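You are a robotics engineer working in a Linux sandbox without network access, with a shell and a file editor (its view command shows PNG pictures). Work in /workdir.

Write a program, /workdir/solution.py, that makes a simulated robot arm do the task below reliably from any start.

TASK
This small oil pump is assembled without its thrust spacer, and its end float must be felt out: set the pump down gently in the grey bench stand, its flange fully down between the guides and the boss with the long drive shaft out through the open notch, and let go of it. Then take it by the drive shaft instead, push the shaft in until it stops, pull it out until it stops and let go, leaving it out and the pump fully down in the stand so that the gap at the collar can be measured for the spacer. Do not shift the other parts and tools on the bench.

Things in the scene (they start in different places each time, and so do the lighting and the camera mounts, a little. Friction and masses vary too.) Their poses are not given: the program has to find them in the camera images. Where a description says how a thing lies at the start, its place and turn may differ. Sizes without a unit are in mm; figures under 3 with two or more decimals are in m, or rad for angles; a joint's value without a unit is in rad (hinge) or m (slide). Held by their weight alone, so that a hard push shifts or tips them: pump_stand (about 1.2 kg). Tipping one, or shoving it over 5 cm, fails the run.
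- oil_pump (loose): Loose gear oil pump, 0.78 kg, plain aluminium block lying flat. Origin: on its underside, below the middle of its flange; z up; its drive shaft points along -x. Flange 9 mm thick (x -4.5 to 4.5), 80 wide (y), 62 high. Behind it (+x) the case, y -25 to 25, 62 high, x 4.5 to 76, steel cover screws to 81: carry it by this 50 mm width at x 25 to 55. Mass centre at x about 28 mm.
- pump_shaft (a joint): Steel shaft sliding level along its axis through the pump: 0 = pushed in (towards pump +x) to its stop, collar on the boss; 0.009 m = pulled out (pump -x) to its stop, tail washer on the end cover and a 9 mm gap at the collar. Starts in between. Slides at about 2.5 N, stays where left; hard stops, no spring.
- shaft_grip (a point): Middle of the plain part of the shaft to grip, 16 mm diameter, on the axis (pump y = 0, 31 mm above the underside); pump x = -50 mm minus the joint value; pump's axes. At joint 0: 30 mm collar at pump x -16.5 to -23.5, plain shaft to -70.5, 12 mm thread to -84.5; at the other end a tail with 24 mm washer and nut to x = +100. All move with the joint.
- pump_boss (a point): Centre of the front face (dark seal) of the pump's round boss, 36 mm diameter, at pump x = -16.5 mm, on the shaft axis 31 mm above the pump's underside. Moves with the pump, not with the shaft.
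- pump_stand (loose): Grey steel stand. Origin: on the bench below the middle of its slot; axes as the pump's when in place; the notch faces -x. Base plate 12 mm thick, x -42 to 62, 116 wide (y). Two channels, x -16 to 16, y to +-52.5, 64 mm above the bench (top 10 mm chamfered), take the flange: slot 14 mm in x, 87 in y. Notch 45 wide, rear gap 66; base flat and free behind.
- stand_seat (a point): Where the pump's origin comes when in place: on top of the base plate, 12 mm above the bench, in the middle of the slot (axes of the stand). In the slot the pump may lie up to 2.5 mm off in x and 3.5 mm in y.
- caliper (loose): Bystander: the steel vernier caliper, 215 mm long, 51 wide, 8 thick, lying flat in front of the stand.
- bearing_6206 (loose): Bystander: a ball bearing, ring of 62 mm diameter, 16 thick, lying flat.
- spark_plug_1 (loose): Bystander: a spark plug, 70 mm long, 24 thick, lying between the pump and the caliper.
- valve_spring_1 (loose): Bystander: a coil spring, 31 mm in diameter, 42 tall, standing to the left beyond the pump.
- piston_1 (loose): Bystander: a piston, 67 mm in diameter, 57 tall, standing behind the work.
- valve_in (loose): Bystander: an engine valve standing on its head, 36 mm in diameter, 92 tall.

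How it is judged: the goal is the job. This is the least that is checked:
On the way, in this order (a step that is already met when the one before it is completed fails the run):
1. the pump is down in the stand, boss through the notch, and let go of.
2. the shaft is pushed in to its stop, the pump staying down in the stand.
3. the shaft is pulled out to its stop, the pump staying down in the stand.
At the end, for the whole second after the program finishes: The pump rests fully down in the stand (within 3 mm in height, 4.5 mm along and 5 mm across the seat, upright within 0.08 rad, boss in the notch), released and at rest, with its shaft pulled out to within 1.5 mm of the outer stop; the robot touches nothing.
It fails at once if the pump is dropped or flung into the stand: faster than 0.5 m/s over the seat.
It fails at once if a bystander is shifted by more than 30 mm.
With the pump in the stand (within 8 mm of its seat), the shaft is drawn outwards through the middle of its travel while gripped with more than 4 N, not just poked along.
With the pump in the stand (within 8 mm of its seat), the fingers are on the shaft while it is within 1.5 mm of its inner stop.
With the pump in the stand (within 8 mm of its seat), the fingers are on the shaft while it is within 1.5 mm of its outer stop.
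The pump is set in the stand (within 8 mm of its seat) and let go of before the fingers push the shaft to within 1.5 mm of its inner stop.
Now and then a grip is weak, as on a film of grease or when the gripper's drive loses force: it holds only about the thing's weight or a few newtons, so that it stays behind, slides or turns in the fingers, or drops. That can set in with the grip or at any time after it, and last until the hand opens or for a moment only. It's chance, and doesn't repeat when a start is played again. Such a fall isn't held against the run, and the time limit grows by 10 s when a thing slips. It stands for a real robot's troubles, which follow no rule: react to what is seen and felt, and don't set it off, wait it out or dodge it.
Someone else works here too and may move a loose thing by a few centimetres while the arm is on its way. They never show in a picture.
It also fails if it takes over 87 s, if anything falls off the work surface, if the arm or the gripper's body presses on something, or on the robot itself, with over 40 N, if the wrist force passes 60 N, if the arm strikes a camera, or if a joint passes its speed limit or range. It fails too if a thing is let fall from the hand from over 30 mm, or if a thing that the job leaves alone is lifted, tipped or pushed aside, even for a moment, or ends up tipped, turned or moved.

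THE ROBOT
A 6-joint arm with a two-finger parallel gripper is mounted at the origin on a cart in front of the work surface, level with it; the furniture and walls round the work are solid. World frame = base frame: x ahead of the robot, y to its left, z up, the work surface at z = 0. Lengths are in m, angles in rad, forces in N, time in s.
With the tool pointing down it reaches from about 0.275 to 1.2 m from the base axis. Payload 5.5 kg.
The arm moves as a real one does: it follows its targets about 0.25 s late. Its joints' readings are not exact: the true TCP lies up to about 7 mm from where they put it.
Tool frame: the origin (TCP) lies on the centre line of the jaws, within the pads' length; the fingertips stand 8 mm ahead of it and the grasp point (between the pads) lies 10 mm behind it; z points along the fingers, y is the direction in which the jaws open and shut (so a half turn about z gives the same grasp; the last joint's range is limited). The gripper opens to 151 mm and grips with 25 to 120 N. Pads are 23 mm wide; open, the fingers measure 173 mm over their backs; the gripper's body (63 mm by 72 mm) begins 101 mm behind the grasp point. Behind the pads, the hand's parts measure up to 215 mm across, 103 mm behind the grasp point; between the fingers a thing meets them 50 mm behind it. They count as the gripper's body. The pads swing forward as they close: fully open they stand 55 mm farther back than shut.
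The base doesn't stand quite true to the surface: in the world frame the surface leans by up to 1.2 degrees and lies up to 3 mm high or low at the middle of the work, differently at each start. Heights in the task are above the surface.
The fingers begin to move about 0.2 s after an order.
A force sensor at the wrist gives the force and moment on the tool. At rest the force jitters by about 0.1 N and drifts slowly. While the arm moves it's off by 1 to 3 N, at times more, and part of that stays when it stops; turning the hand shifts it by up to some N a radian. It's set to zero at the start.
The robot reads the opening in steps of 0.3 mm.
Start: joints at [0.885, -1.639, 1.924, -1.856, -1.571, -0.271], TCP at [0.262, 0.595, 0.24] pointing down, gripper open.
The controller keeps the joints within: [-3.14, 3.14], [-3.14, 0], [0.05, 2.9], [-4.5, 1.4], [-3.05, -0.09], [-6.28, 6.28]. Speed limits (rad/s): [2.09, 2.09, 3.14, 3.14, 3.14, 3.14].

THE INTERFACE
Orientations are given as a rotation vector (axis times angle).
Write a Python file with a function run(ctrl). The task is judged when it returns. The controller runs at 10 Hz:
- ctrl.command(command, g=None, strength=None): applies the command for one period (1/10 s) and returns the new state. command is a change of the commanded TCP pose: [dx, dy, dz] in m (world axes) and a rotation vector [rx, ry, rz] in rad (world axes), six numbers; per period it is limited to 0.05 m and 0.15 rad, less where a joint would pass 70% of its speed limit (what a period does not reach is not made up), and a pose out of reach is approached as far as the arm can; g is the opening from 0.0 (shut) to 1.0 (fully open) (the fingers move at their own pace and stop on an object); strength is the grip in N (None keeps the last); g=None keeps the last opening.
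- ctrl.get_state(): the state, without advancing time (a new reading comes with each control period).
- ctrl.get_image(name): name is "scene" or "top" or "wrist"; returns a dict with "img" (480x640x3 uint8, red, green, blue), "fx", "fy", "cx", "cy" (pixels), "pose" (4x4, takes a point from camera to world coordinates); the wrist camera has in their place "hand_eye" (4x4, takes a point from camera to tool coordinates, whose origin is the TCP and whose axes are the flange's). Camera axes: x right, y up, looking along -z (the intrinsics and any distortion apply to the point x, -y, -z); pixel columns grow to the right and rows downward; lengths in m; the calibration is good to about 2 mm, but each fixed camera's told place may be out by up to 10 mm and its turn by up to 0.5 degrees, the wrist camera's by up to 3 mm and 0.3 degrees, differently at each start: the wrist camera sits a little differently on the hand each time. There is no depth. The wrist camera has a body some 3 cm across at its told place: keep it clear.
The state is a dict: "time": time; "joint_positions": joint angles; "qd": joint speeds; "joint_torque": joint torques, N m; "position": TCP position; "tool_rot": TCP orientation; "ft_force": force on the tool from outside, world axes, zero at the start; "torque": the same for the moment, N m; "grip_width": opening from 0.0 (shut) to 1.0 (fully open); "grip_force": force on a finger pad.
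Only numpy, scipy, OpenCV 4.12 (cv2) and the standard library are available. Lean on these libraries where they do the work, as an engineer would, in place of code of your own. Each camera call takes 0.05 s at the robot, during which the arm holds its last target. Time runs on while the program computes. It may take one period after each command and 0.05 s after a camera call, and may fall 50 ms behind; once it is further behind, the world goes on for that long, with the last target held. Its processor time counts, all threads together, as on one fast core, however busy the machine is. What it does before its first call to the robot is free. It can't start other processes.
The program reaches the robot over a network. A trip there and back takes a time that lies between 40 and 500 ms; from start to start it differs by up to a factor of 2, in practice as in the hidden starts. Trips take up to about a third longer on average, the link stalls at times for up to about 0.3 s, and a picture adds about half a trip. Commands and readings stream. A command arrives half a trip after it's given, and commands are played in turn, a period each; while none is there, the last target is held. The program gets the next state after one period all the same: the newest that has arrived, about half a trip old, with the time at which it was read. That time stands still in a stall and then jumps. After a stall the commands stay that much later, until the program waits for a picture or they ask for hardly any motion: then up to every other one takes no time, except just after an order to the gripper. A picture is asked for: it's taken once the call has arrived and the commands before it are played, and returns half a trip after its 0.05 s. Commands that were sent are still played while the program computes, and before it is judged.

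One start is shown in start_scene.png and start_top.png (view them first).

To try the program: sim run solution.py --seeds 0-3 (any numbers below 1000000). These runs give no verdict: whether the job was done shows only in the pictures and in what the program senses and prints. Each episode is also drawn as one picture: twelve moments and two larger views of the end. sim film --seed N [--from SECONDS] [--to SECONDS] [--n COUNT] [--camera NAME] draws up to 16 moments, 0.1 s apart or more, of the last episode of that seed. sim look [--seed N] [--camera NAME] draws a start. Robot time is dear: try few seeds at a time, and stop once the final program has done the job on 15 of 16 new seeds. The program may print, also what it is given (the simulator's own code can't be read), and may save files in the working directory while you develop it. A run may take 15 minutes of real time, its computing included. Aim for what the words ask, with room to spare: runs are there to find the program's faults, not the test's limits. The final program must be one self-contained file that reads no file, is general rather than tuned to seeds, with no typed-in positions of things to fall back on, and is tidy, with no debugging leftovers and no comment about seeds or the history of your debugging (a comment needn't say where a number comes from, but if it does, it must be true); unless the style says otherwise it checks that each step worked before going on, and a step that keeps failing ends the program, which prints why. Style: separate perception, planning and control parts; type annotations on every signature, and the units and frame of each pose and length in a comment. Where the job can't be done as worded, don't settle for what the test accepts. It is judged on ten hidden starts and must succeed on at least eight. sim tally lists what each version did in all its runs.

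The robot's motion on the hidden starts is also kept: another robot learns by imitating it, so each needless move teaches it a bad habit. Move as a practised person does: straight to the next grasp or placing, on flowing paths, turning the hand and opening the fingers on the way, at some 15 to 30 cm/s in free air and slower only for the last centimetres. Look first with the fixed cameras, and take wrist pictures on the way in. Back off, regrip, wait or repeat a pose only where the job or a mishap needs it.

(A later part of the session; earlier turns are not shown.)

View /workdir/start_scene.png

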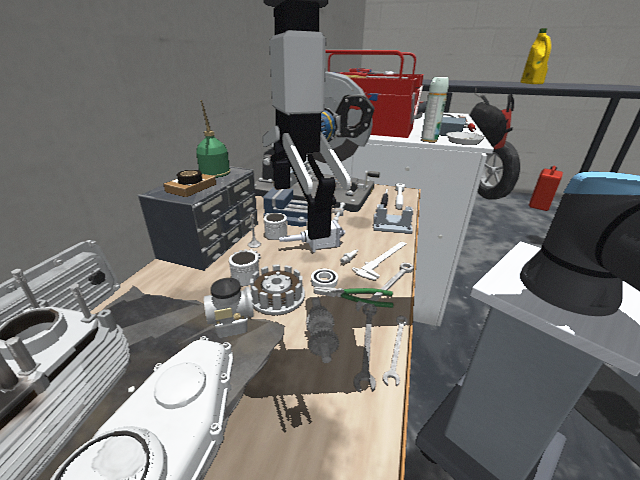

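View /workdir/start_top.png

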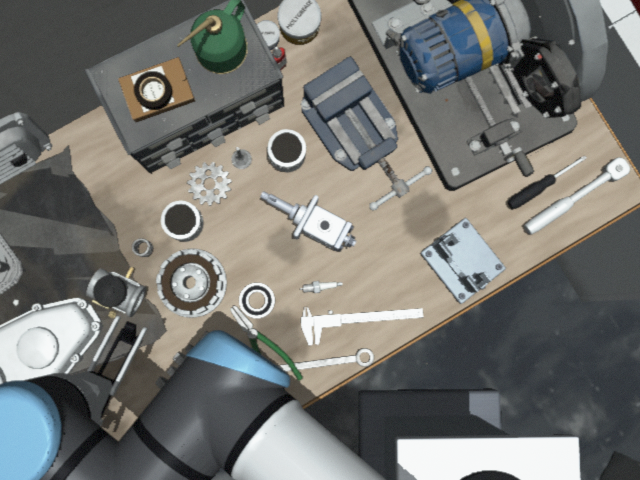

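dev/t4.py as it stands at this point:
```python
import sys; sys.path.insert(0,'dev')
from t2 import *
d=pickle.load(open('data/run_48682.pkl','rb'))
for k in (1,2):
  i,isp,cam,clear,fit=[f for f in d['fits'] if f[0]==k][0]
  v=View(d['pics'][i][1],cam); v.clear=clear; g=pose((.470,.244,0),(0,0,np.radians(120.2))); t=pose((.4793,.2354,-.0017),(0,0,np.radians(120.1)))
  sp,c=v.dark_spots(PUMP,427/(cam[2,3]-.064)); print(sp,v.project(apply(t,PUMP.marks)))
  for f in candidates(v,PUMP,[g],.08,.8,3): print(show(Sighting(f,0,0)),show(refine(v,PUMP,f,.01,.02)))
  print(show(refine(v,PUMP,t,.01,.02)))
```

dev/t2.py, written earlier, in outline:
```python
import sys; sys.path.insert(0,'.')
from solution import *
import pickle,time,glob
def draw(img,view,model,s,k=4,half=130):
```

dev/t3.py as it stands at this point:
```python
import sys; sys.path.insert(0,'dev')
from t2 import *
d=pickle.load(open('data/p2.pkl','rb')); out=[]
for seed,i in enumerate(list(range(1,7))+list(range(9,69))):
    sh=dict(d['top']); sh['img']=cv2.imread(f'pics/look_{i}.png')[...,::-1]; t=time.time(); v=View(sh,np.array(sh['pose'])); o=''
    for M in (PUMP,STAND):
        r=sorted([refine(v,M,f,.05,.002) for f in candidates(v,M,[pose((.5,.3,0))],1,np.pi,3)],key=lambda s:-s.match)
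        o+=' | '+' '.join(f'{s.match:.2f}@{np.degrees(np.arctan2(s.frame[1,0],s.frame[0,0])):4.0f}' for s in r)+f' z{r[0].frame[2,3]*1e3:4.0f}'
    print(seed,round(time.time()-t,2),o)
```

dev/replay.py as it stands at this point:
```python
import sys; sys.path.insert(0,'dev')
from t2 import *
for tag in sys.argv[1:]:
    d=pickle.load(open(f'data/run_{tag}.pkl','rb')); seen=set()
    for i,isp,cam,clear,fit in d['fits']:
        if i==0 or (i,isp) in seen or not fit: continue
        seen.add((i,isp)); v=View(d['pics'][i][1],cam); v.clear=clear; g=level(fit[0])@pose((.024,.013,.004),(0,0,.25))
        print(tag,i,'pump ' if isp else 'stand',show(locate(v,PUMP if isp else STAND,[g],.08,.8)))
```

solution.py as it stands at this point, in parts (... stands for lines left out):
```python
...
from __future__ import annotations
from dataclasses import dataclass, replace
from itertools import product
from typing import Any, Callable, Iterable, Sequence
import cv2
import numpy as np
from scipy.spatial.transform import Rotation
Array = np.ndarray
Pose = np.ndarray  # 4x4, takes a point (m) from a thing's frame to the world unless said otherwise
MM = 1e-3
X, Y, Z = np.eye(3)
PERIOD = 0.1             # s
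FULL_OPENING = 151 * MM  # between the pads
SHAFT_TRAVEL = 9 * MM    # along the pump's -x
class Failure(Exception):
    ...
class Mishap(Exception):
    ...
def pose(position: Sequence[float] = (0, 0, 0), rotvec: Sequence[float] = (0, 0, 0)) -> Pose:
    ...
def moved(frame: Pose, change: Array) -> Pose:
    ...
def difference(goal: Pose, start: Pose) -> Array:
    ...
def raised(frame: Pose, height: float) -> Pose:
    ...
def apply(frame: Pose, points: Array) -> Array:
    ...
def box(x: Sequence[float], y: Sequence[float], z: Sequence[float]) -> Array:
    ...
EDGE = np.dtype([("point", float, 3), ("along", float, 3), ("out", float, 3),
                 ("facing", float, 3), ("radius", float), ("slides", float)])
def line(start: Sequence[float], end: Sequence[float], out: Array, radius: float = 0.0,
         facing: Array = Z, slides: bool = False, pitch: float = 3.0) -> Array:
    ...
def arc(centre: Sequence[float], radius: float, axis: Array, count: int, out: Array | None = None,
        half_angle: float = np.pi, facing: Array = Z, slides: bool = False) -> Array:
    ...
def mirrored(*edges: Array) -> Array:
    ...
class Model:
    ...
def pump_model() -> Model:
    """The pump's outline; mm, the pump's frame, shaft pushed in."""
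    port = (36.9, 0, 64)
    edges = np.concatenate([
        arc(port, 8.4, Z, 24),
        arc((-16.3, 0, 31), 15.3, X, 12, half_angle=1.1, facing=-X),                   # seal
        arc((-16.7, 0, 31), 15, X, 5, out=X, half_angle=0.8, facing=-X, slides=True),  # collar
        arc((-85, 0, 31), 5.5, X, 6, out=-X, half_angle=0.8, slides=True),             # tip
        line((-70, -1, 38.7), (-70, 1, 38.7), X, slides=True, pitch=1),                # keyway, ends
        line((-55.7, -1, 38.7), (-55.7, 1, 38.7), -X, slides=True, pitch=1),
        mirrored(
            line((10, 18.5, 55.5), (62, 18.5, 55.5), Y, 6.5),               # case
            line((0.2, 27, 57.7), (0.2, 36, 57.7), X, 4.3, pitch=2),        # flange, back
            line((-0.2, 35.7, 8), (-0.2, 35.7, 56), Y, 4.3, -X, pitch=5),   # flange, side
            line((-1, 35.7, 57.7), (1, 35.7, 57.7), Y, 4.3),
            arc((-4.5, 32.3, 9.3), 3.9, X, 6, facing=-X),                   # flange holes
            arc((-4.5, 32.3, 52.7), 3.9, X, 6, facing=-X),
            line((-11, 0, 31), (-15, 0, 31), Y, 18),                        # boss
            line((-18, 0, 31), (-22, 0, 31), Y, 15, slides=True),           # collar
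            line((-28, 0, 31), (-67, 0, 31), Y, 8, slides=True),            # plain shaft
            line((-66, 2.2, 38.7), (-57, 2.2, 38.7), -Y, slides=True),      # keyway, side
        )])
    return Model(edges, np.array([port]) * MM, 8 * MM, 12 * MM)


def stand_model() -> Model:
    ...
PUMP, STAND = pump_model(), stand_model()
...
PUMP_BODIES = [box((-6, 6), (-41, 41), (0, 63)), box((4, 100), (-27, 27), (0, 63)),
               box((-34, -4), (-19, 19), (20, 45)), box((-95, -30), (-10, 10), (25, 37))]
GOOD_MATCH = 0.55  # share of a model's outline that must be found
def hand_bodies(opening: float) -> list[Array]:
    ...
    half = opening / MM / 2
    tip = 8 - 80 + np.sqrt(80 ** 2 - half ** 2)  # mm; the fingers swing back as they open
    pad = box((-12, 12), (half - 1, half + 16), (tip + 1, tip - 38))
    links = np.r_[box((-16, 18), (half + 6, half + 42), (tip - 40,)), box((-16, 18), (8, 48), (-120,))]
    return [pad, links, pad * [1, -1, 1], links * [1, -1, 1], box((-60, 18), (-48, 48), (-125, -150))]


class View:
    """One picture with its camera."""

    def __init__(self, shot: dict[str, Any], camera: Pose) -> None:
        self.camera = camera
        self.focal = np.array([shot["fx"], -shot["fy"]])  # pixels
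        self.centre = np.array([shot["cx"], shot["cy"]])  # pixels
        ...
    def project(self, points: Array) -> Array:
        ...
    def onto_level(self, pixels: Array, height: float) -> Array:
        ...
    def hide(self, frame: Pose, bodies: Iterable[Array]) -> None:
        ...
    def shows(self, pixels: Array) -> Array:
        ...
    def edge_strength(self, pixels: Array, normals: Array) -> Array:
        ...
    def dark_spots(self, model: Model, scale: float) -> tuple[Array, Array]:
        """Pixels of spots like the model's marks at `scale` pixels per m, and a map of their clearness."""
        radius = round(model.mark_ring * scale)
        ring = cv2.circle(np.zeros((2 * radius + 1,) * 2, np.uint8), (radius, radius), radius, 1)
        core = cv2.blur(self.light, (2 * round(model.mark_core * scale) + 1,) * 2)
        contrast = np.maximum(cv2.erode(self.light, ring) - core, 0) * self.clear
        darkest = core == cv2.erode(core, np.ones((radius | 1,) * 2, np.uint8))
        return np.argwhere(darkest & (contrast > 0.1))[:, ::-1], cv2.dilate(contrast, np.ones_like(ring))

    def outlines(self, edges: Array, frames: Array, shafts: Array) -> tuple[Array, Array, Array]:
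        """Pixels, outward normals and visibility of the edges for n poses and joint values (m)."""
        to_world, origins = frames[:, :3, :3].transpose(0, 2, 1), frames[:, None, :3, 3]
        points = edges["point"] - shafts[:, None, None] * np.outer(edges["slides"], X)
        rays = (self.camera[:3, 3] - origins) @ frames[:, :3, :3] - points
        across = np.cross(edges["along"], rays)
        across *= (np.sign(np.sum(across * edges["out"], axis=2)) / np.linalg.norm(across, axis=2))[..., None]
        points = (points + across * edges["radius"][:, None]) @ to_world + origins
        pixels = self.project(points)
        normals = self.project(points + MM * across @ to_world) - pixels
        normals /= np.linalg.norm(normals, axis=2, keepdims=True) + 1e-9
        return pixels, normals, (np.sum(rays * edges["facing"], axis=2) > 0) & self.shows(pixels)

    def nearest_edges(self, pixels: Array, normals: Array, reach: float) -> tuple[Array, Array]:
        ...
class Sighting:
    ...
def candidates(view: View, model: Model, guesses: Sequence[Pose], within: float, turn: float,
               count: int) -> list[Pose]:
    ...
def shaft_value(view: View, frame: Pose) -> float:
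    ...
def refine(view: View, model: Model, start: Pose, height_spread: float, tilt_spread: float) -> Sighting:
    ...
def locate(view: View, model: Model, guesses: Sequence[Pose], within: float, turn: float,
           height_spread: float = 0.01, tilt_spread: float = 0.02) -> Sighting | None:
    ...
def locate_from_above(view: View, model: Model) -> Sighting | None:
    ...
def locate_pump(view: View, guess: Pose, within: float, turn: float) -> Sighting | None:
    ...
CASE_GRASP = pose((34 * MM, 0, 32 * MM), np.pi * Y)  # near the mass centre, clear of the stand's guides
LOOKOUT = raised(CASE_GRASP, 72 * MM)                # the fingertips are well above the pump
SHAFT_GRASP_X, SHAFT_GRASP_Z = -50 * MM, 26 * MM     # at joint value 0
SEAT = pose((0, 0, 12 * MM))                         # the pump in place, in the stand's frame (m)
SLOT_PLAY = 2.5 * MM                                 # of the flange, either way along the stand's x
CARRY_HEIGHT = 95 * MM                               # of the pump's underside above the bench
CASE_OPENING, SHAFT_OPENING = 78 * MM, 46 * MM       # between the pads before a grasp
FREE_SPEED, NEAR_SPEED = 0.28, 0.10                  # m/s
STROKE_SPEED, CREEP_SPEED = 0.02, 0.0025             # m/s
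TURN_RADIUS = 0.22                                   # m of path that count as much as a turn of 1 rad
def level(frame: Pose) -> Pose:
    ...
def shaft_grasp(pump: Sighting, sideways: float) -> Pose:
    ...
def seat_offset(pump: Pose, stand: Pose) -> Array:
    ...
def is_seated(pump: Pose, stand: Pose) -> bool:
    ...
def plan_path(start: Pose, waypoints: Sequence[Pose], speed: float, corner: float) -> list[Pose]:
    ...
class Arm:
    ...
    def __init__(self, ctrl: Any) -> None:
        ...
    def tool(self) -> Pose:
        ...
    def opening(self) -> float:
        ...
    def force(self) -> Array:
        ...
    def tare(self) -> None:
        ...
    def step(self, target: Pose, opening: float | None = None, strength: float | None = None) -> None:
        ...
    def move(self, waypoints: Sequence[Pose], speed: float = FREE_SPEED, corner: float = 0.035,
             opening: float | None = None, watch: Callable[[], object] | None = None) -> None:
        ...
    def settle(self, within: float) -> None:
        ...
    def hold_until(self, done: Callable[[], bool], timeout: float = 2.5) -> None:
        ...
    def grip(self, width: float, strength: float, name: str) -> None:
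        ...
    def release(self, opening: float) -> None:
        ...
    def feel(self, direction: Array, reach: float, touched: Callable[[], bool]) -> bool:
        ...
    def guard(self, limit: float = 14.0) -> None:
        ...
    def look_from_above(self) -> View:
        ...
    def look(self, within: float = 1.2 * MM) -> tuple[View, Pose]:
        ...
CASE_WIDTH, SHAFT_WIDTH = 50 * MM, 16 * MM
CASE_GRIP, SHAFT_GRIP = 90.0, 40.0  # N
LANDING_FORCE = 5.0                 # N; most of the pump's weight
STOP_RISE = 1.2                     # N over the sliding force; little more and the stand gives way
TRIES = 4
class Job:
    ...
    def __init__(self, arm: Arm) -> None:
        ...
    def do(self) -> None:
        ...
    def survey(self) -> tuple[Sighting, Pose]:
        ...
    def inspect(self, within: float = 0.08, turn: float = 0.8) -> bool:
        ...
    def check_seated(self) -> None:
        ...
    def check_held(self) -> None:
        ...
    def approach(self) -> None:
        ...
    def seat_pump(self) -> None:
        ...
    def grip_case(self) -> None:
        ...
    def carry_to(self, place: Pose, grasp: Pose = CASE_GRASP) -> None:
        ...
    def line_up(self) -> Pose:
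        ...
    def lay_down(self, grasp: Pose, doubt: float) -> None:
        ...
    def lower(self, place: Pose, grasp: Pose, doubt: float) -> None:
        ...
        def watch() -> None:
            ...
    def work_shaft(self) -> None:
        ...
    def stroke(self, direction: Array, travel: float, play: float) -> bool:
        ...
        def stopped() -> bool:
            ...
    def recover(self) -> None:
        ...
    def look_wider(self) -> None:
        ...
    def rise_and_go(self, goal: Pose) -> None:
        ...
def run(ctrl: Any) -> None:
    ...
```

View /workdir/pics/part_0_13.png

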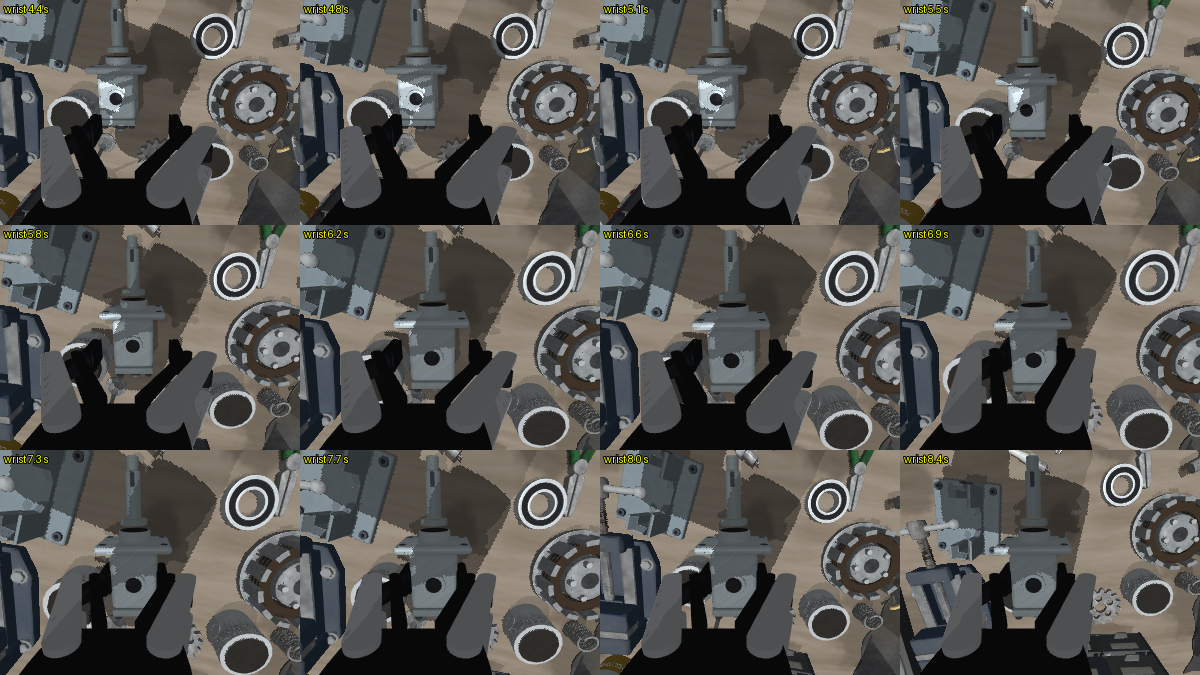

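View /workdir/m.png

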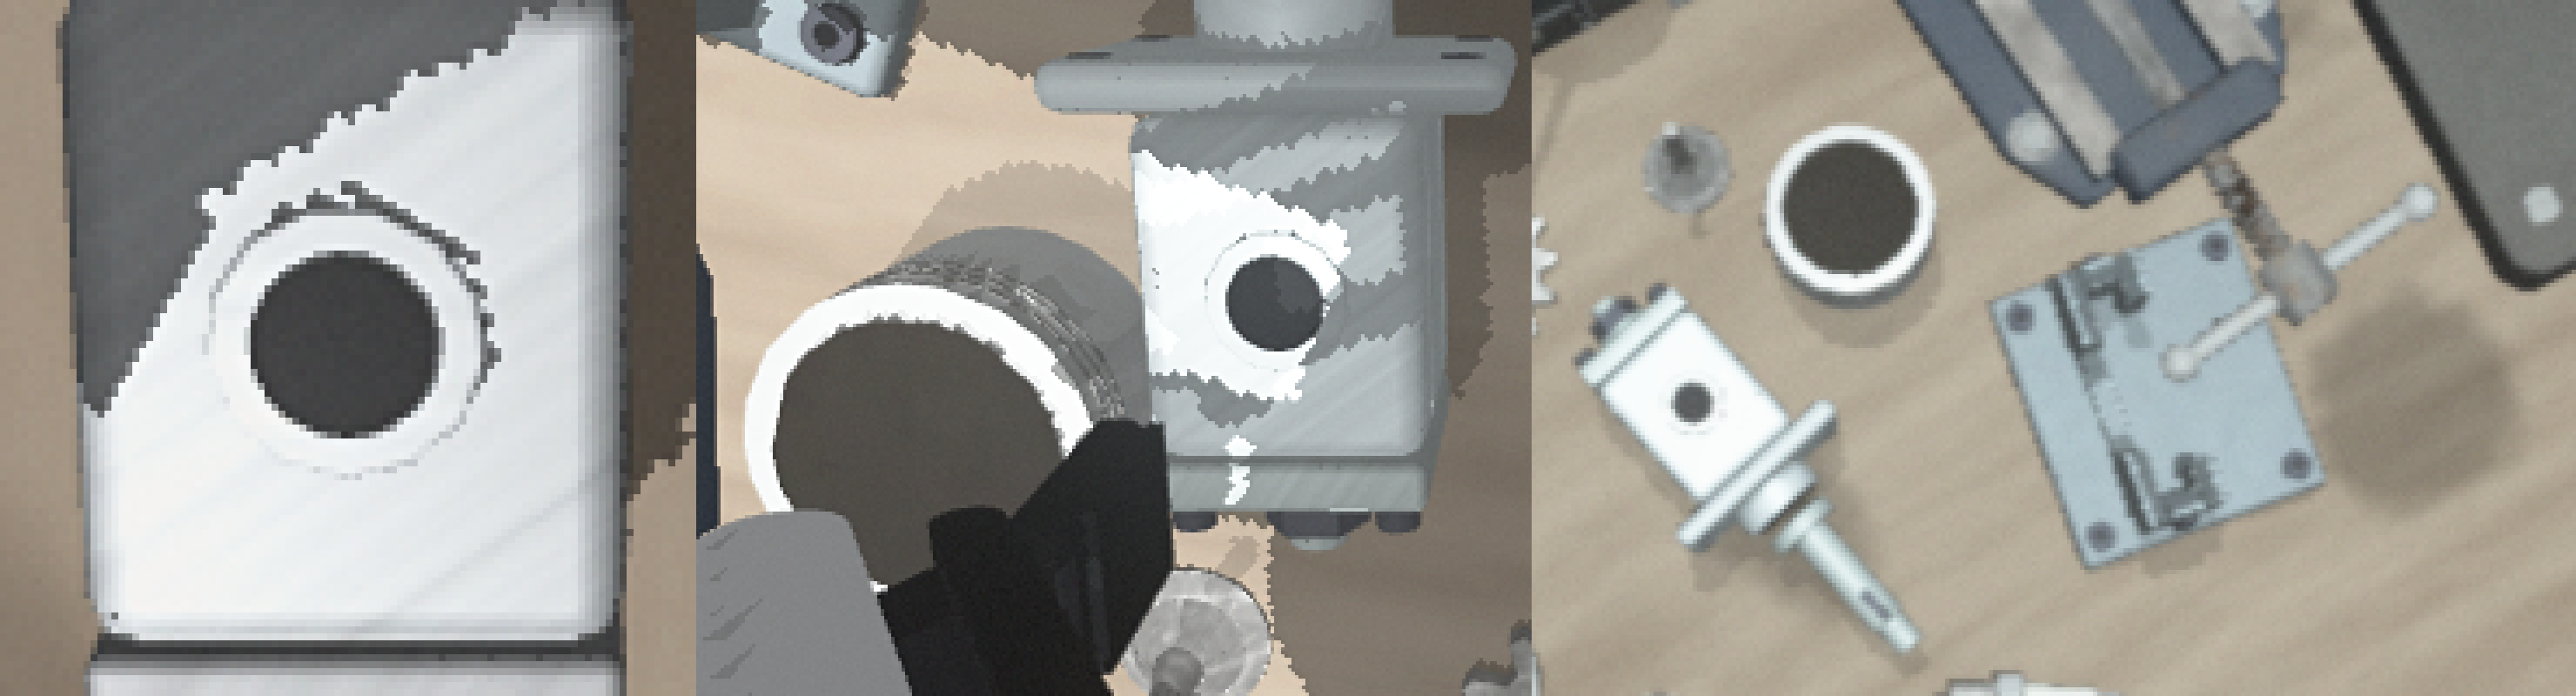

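```bash
cd /workdir; python3 - <<'E'
s=open('solution.py').read()
i=s.index("        radius = round(model.mark_ring"); j=s.index("    def outlines(")
s=s[:i]+'''        disc, ring = circle(model.mark_core * scale, cv2.FILLED), circle(model.mark_ring * scale, 1)
        core = cv2.filter2D(self.light, -1, disc / disc.sum())
        surroundings = cv2.erode(cv2.GaussianBlur(self.light, (0, 0), 0.7 * MM * scale), ring)
        contrast = np.maximum(surroundings - core, 0) * self.clear
        darkest = core == cv2.erode(core, np.ones((len(ring) // 2 | 1,) * 2, np.uint8))
        return np.argwhere(darkest & (contrast > 0.08))[:, ::-1], cv2.dilate(contrast, np.ones_like(ring))

'''+s[j:]
s=s.replace('''class View:''','''def circle(radius: float, thickness: int) -> Array:
    """A filter kernel: a circle of this radius and line thickness (pixels)."""
    size = round(radius)
    return cv2.circle(np.zeros((2 * size + 1,) * 2, np.uint8), (size, size), size, 1, thickness)


class View:''').replace("8 * MM, 12 * MM)","8 * MM, 11 * MM)")
open('solution.py','w').write(s)
E
python3 dev/t4.py; for s in $(seq 66 119); do sim look --seed $s --camera top; done | tail -1; cat > dev/t5.py <<'E'
import sys,os; sys.path.insert(0,'dev')
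from t2 import *
d=pickle.load(open('data/p2.pkl','rb')); out=[]
fs=sorted(glob.glob('pics/look_*.png'),key=lambda f:int(f[10:-4])); fs=fs[:6]+fs[8:]; L=[]
for seed,f in enumerate(fs):
    sh=dict(d['top']); sh['img']=cv2.imread(f)[...,::-1]; v=View(sh,np.array(sh['pose']))
    s=locate(v,STAND,[pose((.5,.3,0))],1,np.pi,.05,.002); p=locate(v,PUMP,[pose((.5,.3,0))],1,np.pi,.05,.002)
    yaw=np.degrees(np.arctan2(s.frame[1,0],s.frame[0,0]))
    if not -90<yaw<-30 or s.match<.66 or p.match<.75: print(seed,show(s),show(p))
    g=np.stack(np.meshgrid(np.arange(-110,150),np.arange(110,-110,-1)),-1)*1e-3; g=np.dstack([g,np.full(g.shape[:2],.045)])
    a=cv2.remap(np.ascontiguousarray(sh['img'][...,::-1]),np.float32(v.project(apply(s.frame,g))),None,cv2.INTER_LINEAR)
    for x0,x1,y in ((4,81,25),(81,100,12),(22,46,48),(-94,-4,15)): cv2.rectangle(a,(x0+110,110-y),(x1+110,110+y),(0,0,255))
    cv2.putText(a,str(seed),(2,14),0,.5,(0,255,0),2); out.append(a)
cv2.imwrite('m.png',np.vstack([np.hstack(out[i:i+10]) for i in range(0,60,10)]))
cv2.imwrite('m2.png',np.vstack([np.hstack(out[i:i+10]) for i in range(60,120,10)]))
E
python3 dev/t5.py
```

View /workdir/m.png

View /workdir/m2.png

```text
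[[536  25]
 [284 229]] [[283.75967031 229.26290295]]
[479.4 234.7   0. ] yaw 120.20 n [0. 0.] j 0.00 m 0.00 [479.4 234.9   0.9] yaw 120.02 n [-0.09 -0.25] j 4.95 m 0.93
[475.5 232.7   0. ] yaw 113.32 n [0. 0.] j 0.00 m 0.00 [474.8 235.7  -3.3] yaw 114.61 n [ 1.08 -1.66] j 2.98 m 0.31
[483.1 237.2   0. ] yaw 127.08 n [0. 0.] j 0.00 m 0.00 [482.5 237.7   4.4] yaw 125.41 n [ 0.06 -2.3 ] j 1.94 m 0.33
[479.4 234.9   0.9] yaw 120.02 n [-0.09 -0.25] j 4.96 m 0.93
[[  0  12]
 [496  42]
 [292 205]
 [482 239]] [[291.18331998 206.0557611 ]]
[479.3 234.    0. ] yaw 120.20 n [0. 0.] j 0.00 m 0.00 [479.1 234.7  -2.3] yaw 120.01 n [-0.1  -0.08] j 5.18 m 0.92
[475.3 232.    0. ] yaw 113.32 n [0. 0.] j 0.00 m 0.00 [478.4 234.7  -2.8] yaw 119.62 n [ 0.31 -0.16] j 1.39 m 0.59
[483.  236.5   0. ] yaw 127.08 n [0. 0.] j 0.00 m 0.00 [ 4.831e+02  2.381e+02 -3.000e-01] yaw 125.11 n [-1.05 -2.08] j 1.70 m 0.37
[479.1 234.7  -2.3] yaw 120.01 n [-0.1  -0.07] j 5.19 m 0.91
picture: /workdir/pics/look_122.png
106 [458.9  80.  -17.5] yaw -53.33 n [ 0.04 -0.05] j 4.50 m 0.80 [524.1 310.5   8. ] yaw 52.43 n [ 0.   -0.01] j 5.08 m 0.74
117 [487.   26.8 -34.3] yaw -69.26 n [-0.    0.02] j 4.50 m 0.65 [522.8 355.8 -29.6] yaw 59.54 n [-0.01 -0.  ] j 4.20 m 0.88
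```

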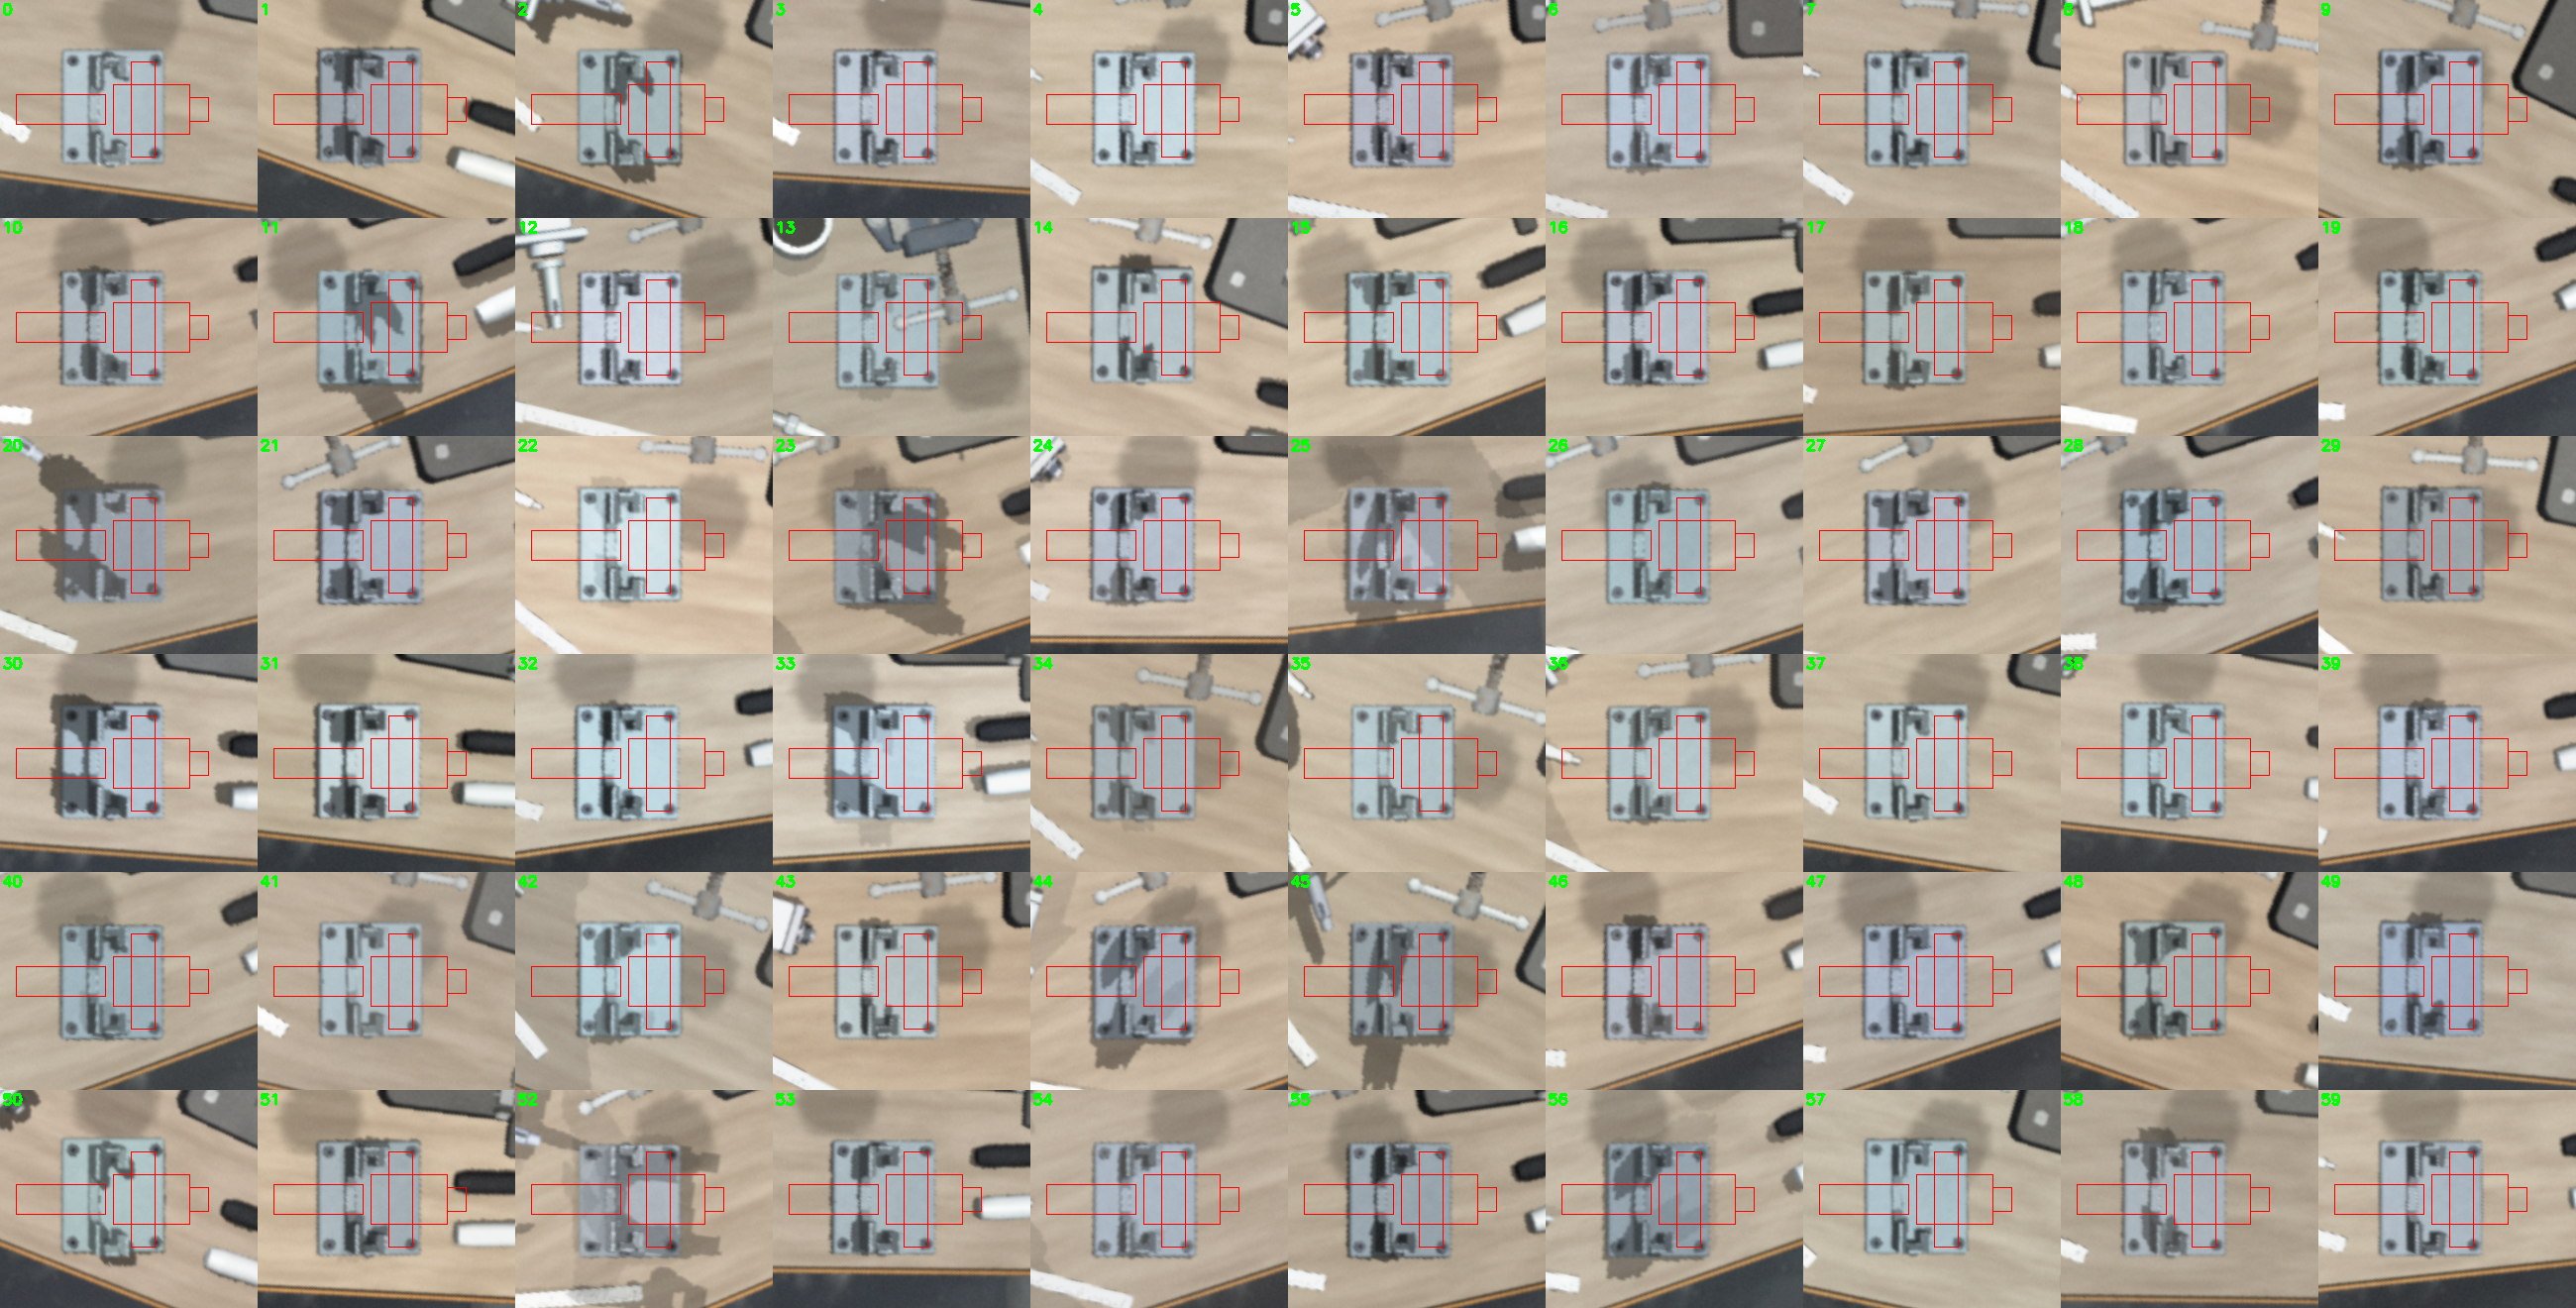

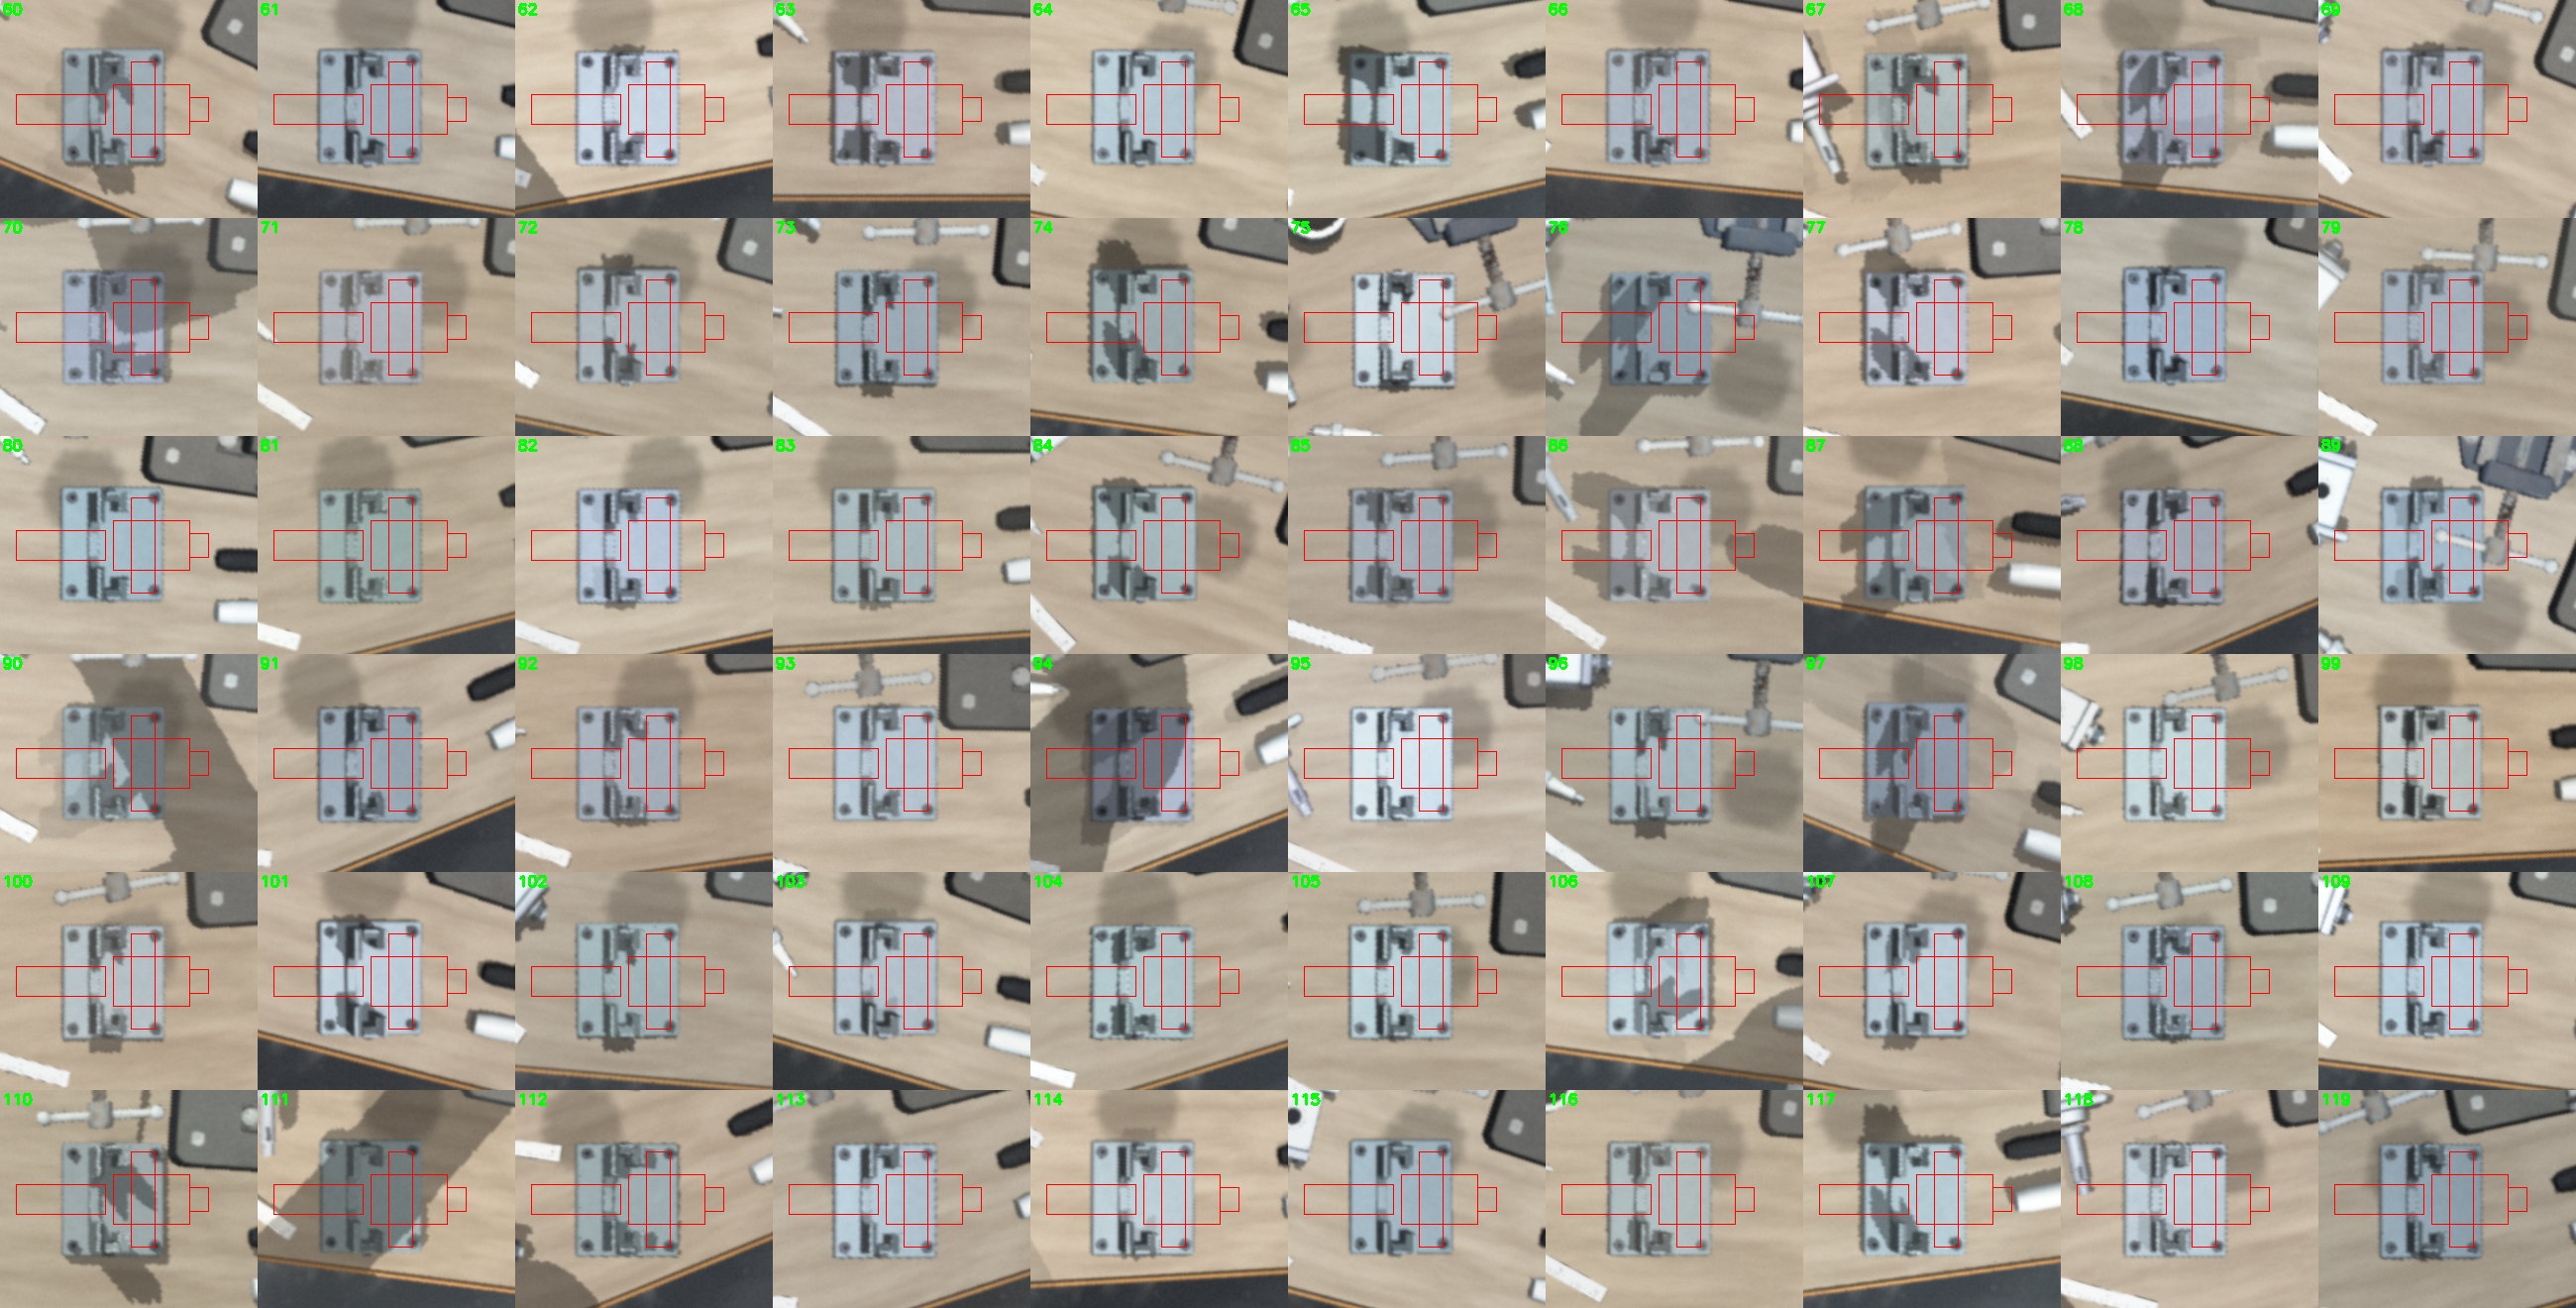

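```bash
cd /workdir; cat > dev/t6.py <<'E'
import sys,os; sys.path.insert(0,'dev')
from t2 import *
from scipy.optimize import least_squares
d=pickle.load(open('data/p2.pkl','rb'))
def V(i):
    im,s=d['pics'][i]; return View(im,pose(s['position'],s['tool_rot'])@np.array(im['hand_eye']))
z=lambda a,k:cv2.resize(np.ascontiguousarray(a[...,::-1]),None,fx=k,fy=k,interpolation=cv2.INTER_CUBIC)
cv2.imwrite('m.png',np.hstack([z(d['pics'][0][0]['img'][110:360,450:640],4),z(d['pics'][1][0]['img'][110:360,450:640],4),z(d['pics'][7][0]['img'][80:330,450:640],4)]))
for tag in ('56224','24518','48682','71087','88823','82465'):
    D=pickle.load(open(f'data/run_{tag}.pkl','rb')); 
    for i,isp,cam,clear,fit in D['fits']:
        n,sh,s=D['pics'][i]
        if n!='wrist' or not isp or not fit: continue
        he=np.array(sh['hand_eye']); v=View(sh,he); w=s['grip_width']*151
        if w<52: print(tag,i,'held y',round((he@np.linalg.inv(cam)@fit[0]@[.034,0,.032,1])[1]*1e3,2)); continue
        tip=8-80+np.sqrt(80**2-(w/2)**2)
        E=mirrored(line((-10,w/2,tip-3),(-10,w/2,tip-12),Y,facing=-Z,pitch=1),line((5,w/2,tip),(-7,w/2,tip),Y,facing=-Z,pitch=1))
        ys=np.arange(-8,8.01,.25)*MM; p,nn,u=v.outlines(E,np.array([pose(y*Y) for y in ys]),np.zeros(1)); st=v.edge_strength(p,nn); h=len(E)//2
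        print(tag,i,w.__round__(1),[[ys[st[:,k+a:k+b].sum(1).argmax()].round(5)*1e3 for k in (0,h)] for a,b in ((0,11),(11,h))])
E
python3 dev/t6.py
```

View /workdir/m.png

```text
56224 1 77.9 [[np.float64(0.5), np.float64(2.5)], [np.float64(1.25), np.float64(0.25)]]
56224 2 held y 0.67
56224 2 held y 0.62
56224 3 77.9 [[np.float64(0.5), np.float64(2.5)], [np.float64(1.25), np.float64(0.25)]]
56224 3 77.9 [[np.float64(0.5), np.float64(2.5)], [np.float64(1.25), np.float64(0.25)]]
56224 4 77.9 [[np.float64(0.5), np.float64(2.5)], [np.float64(1.25), np.float64(0.25)]]
56224 4 77.9 [[np.float64(0.5), np.float64(2.5)], [np.float64(1.25), np.float64(0.25)]]
56224 5 held y 0.93
56224 6 77.9 [[np.float64(0.5), np.float64(2.5)], [np.float64(1.25), np.float64(0.25)]]
56224 7 held y 0.73
56224 7 held y 0.72
56224 8 77.9 [[np.float64(0.5), np.float64(2.5)], [np.float64(1.25), np.float64(0.25)]]
56224 9 77.9 [[np.float64(0.5), np.float64(2.5)], [np.float64(1.25), np.float64(0.25)]]
56224 9 77.9 [[np.float64(0.5), np.float64(2.5)], [np.float64(1.25), np.float64(0.25)]]
24518 1 77.9 [[np.float64(-2.0), np.float64(-0.5)], [np.float64(-1.5), np.float64(-2.5)]]
24518 2 held y -2.08
24518 3 77.9 [[np.float64(-2.0), np.float64(-0.25)], [np.float64(-1.5), np.float64(-2.5)]]
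24518 3 77.9 [[np.float64(-2.0), np.float64(-0.25)], [np.float64(-1.5), np.float64(-2.5)]]
24518 4 77.9 [[np.float64(-2.0), np.float64(-0.25)], [np.float64(-1.5), np.float64(-2.5)]]
24518 4 77.9 [[np.float64(-2.0), np.float64(-0.25)], [np.float64(-1.5), np.float64(-2.5)]]
24518 5 held y -1.94
24518 5 held y -1.94
24518 6 77.9 [[np.float64(-2.0), np.float64(-0.25)], [np.float64(-1.5), np.float64(-2.5)]]
24518 6 77.9 [[np.float64(-2.0), np.float64(-0.25)], [np.float64(-1.5), np.float64(-2.5)]]
24518 7 77.9 [[np.float64(-2.0), np.float64(-0.25)], [np.float64(-1.5), np.float64(-2.5)]]
24518 7 77.9 [[np.float64(-2.0), np.float64(-0.25)], [np.float64(-1.5), np.float64(-2.5)]]
24518 8 held y -1.85
24518 8 held y -1.86
24518 9 77.9 [[np.float64(-2.0), np.float64(-0.25)], [np.float64(-1.5), np.float64(-2.5)]]
24518 9 77.9 [[np.float64(-2.0), np.float64(-0.25)], [np.float64(-1.5), np.float64(-2.5)]]
48682 4 77.9 [[np.float64(0.5), np.float64(2.75)], [np.float64(1.25), np.float64(0.5)]]
48682 5 held y 0.63
48682 6 77.9 [[np.float64(0.5), np.float64(2.75)], [np.float64(1.25), np.float64(0.5)]]
48682 7 77.9 [[np.float64(0.5), np.float64(2.75)], [np.float64(1.25), np.float64(0.5)]]
71087 1 77.9 [[np.float64(0.0), np.float64(0.75)], [np.float64(0.5), np.float64(-0.5)]]
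71087 2 held y 0.02
71087 3 77.9 [[np.float64(0.0), np.float64(1.0)], [np.float64(0.5), np.float64(-0.5)]]
71087 4 77.9 [[np.float64(0.0), np.float64(1.0)], [np.float64(0.5), np.float64(-0.5)]]
88823 1 77.9 [[np.float64(0.25), np.float64(1.25)], [np.float64(0.25), np.float64(0.5)]]
88823 2 held y -0.07
88823 3 77.9 [[np.float64(0.25), np.float64(1.25)], [np.float64(0.25), np.float64(0.5)]]
88823 4 77.9 [[np.float64(0.25), np.float64(1.25)], [np.float64(0.25), np.float64(0.5)]]
82465 1 77.9 [[np.float64(1.75), np.float64(2.75)], [np.float64(2.25), np.float64(1.25)]]
82465 2 held y 1.71
```

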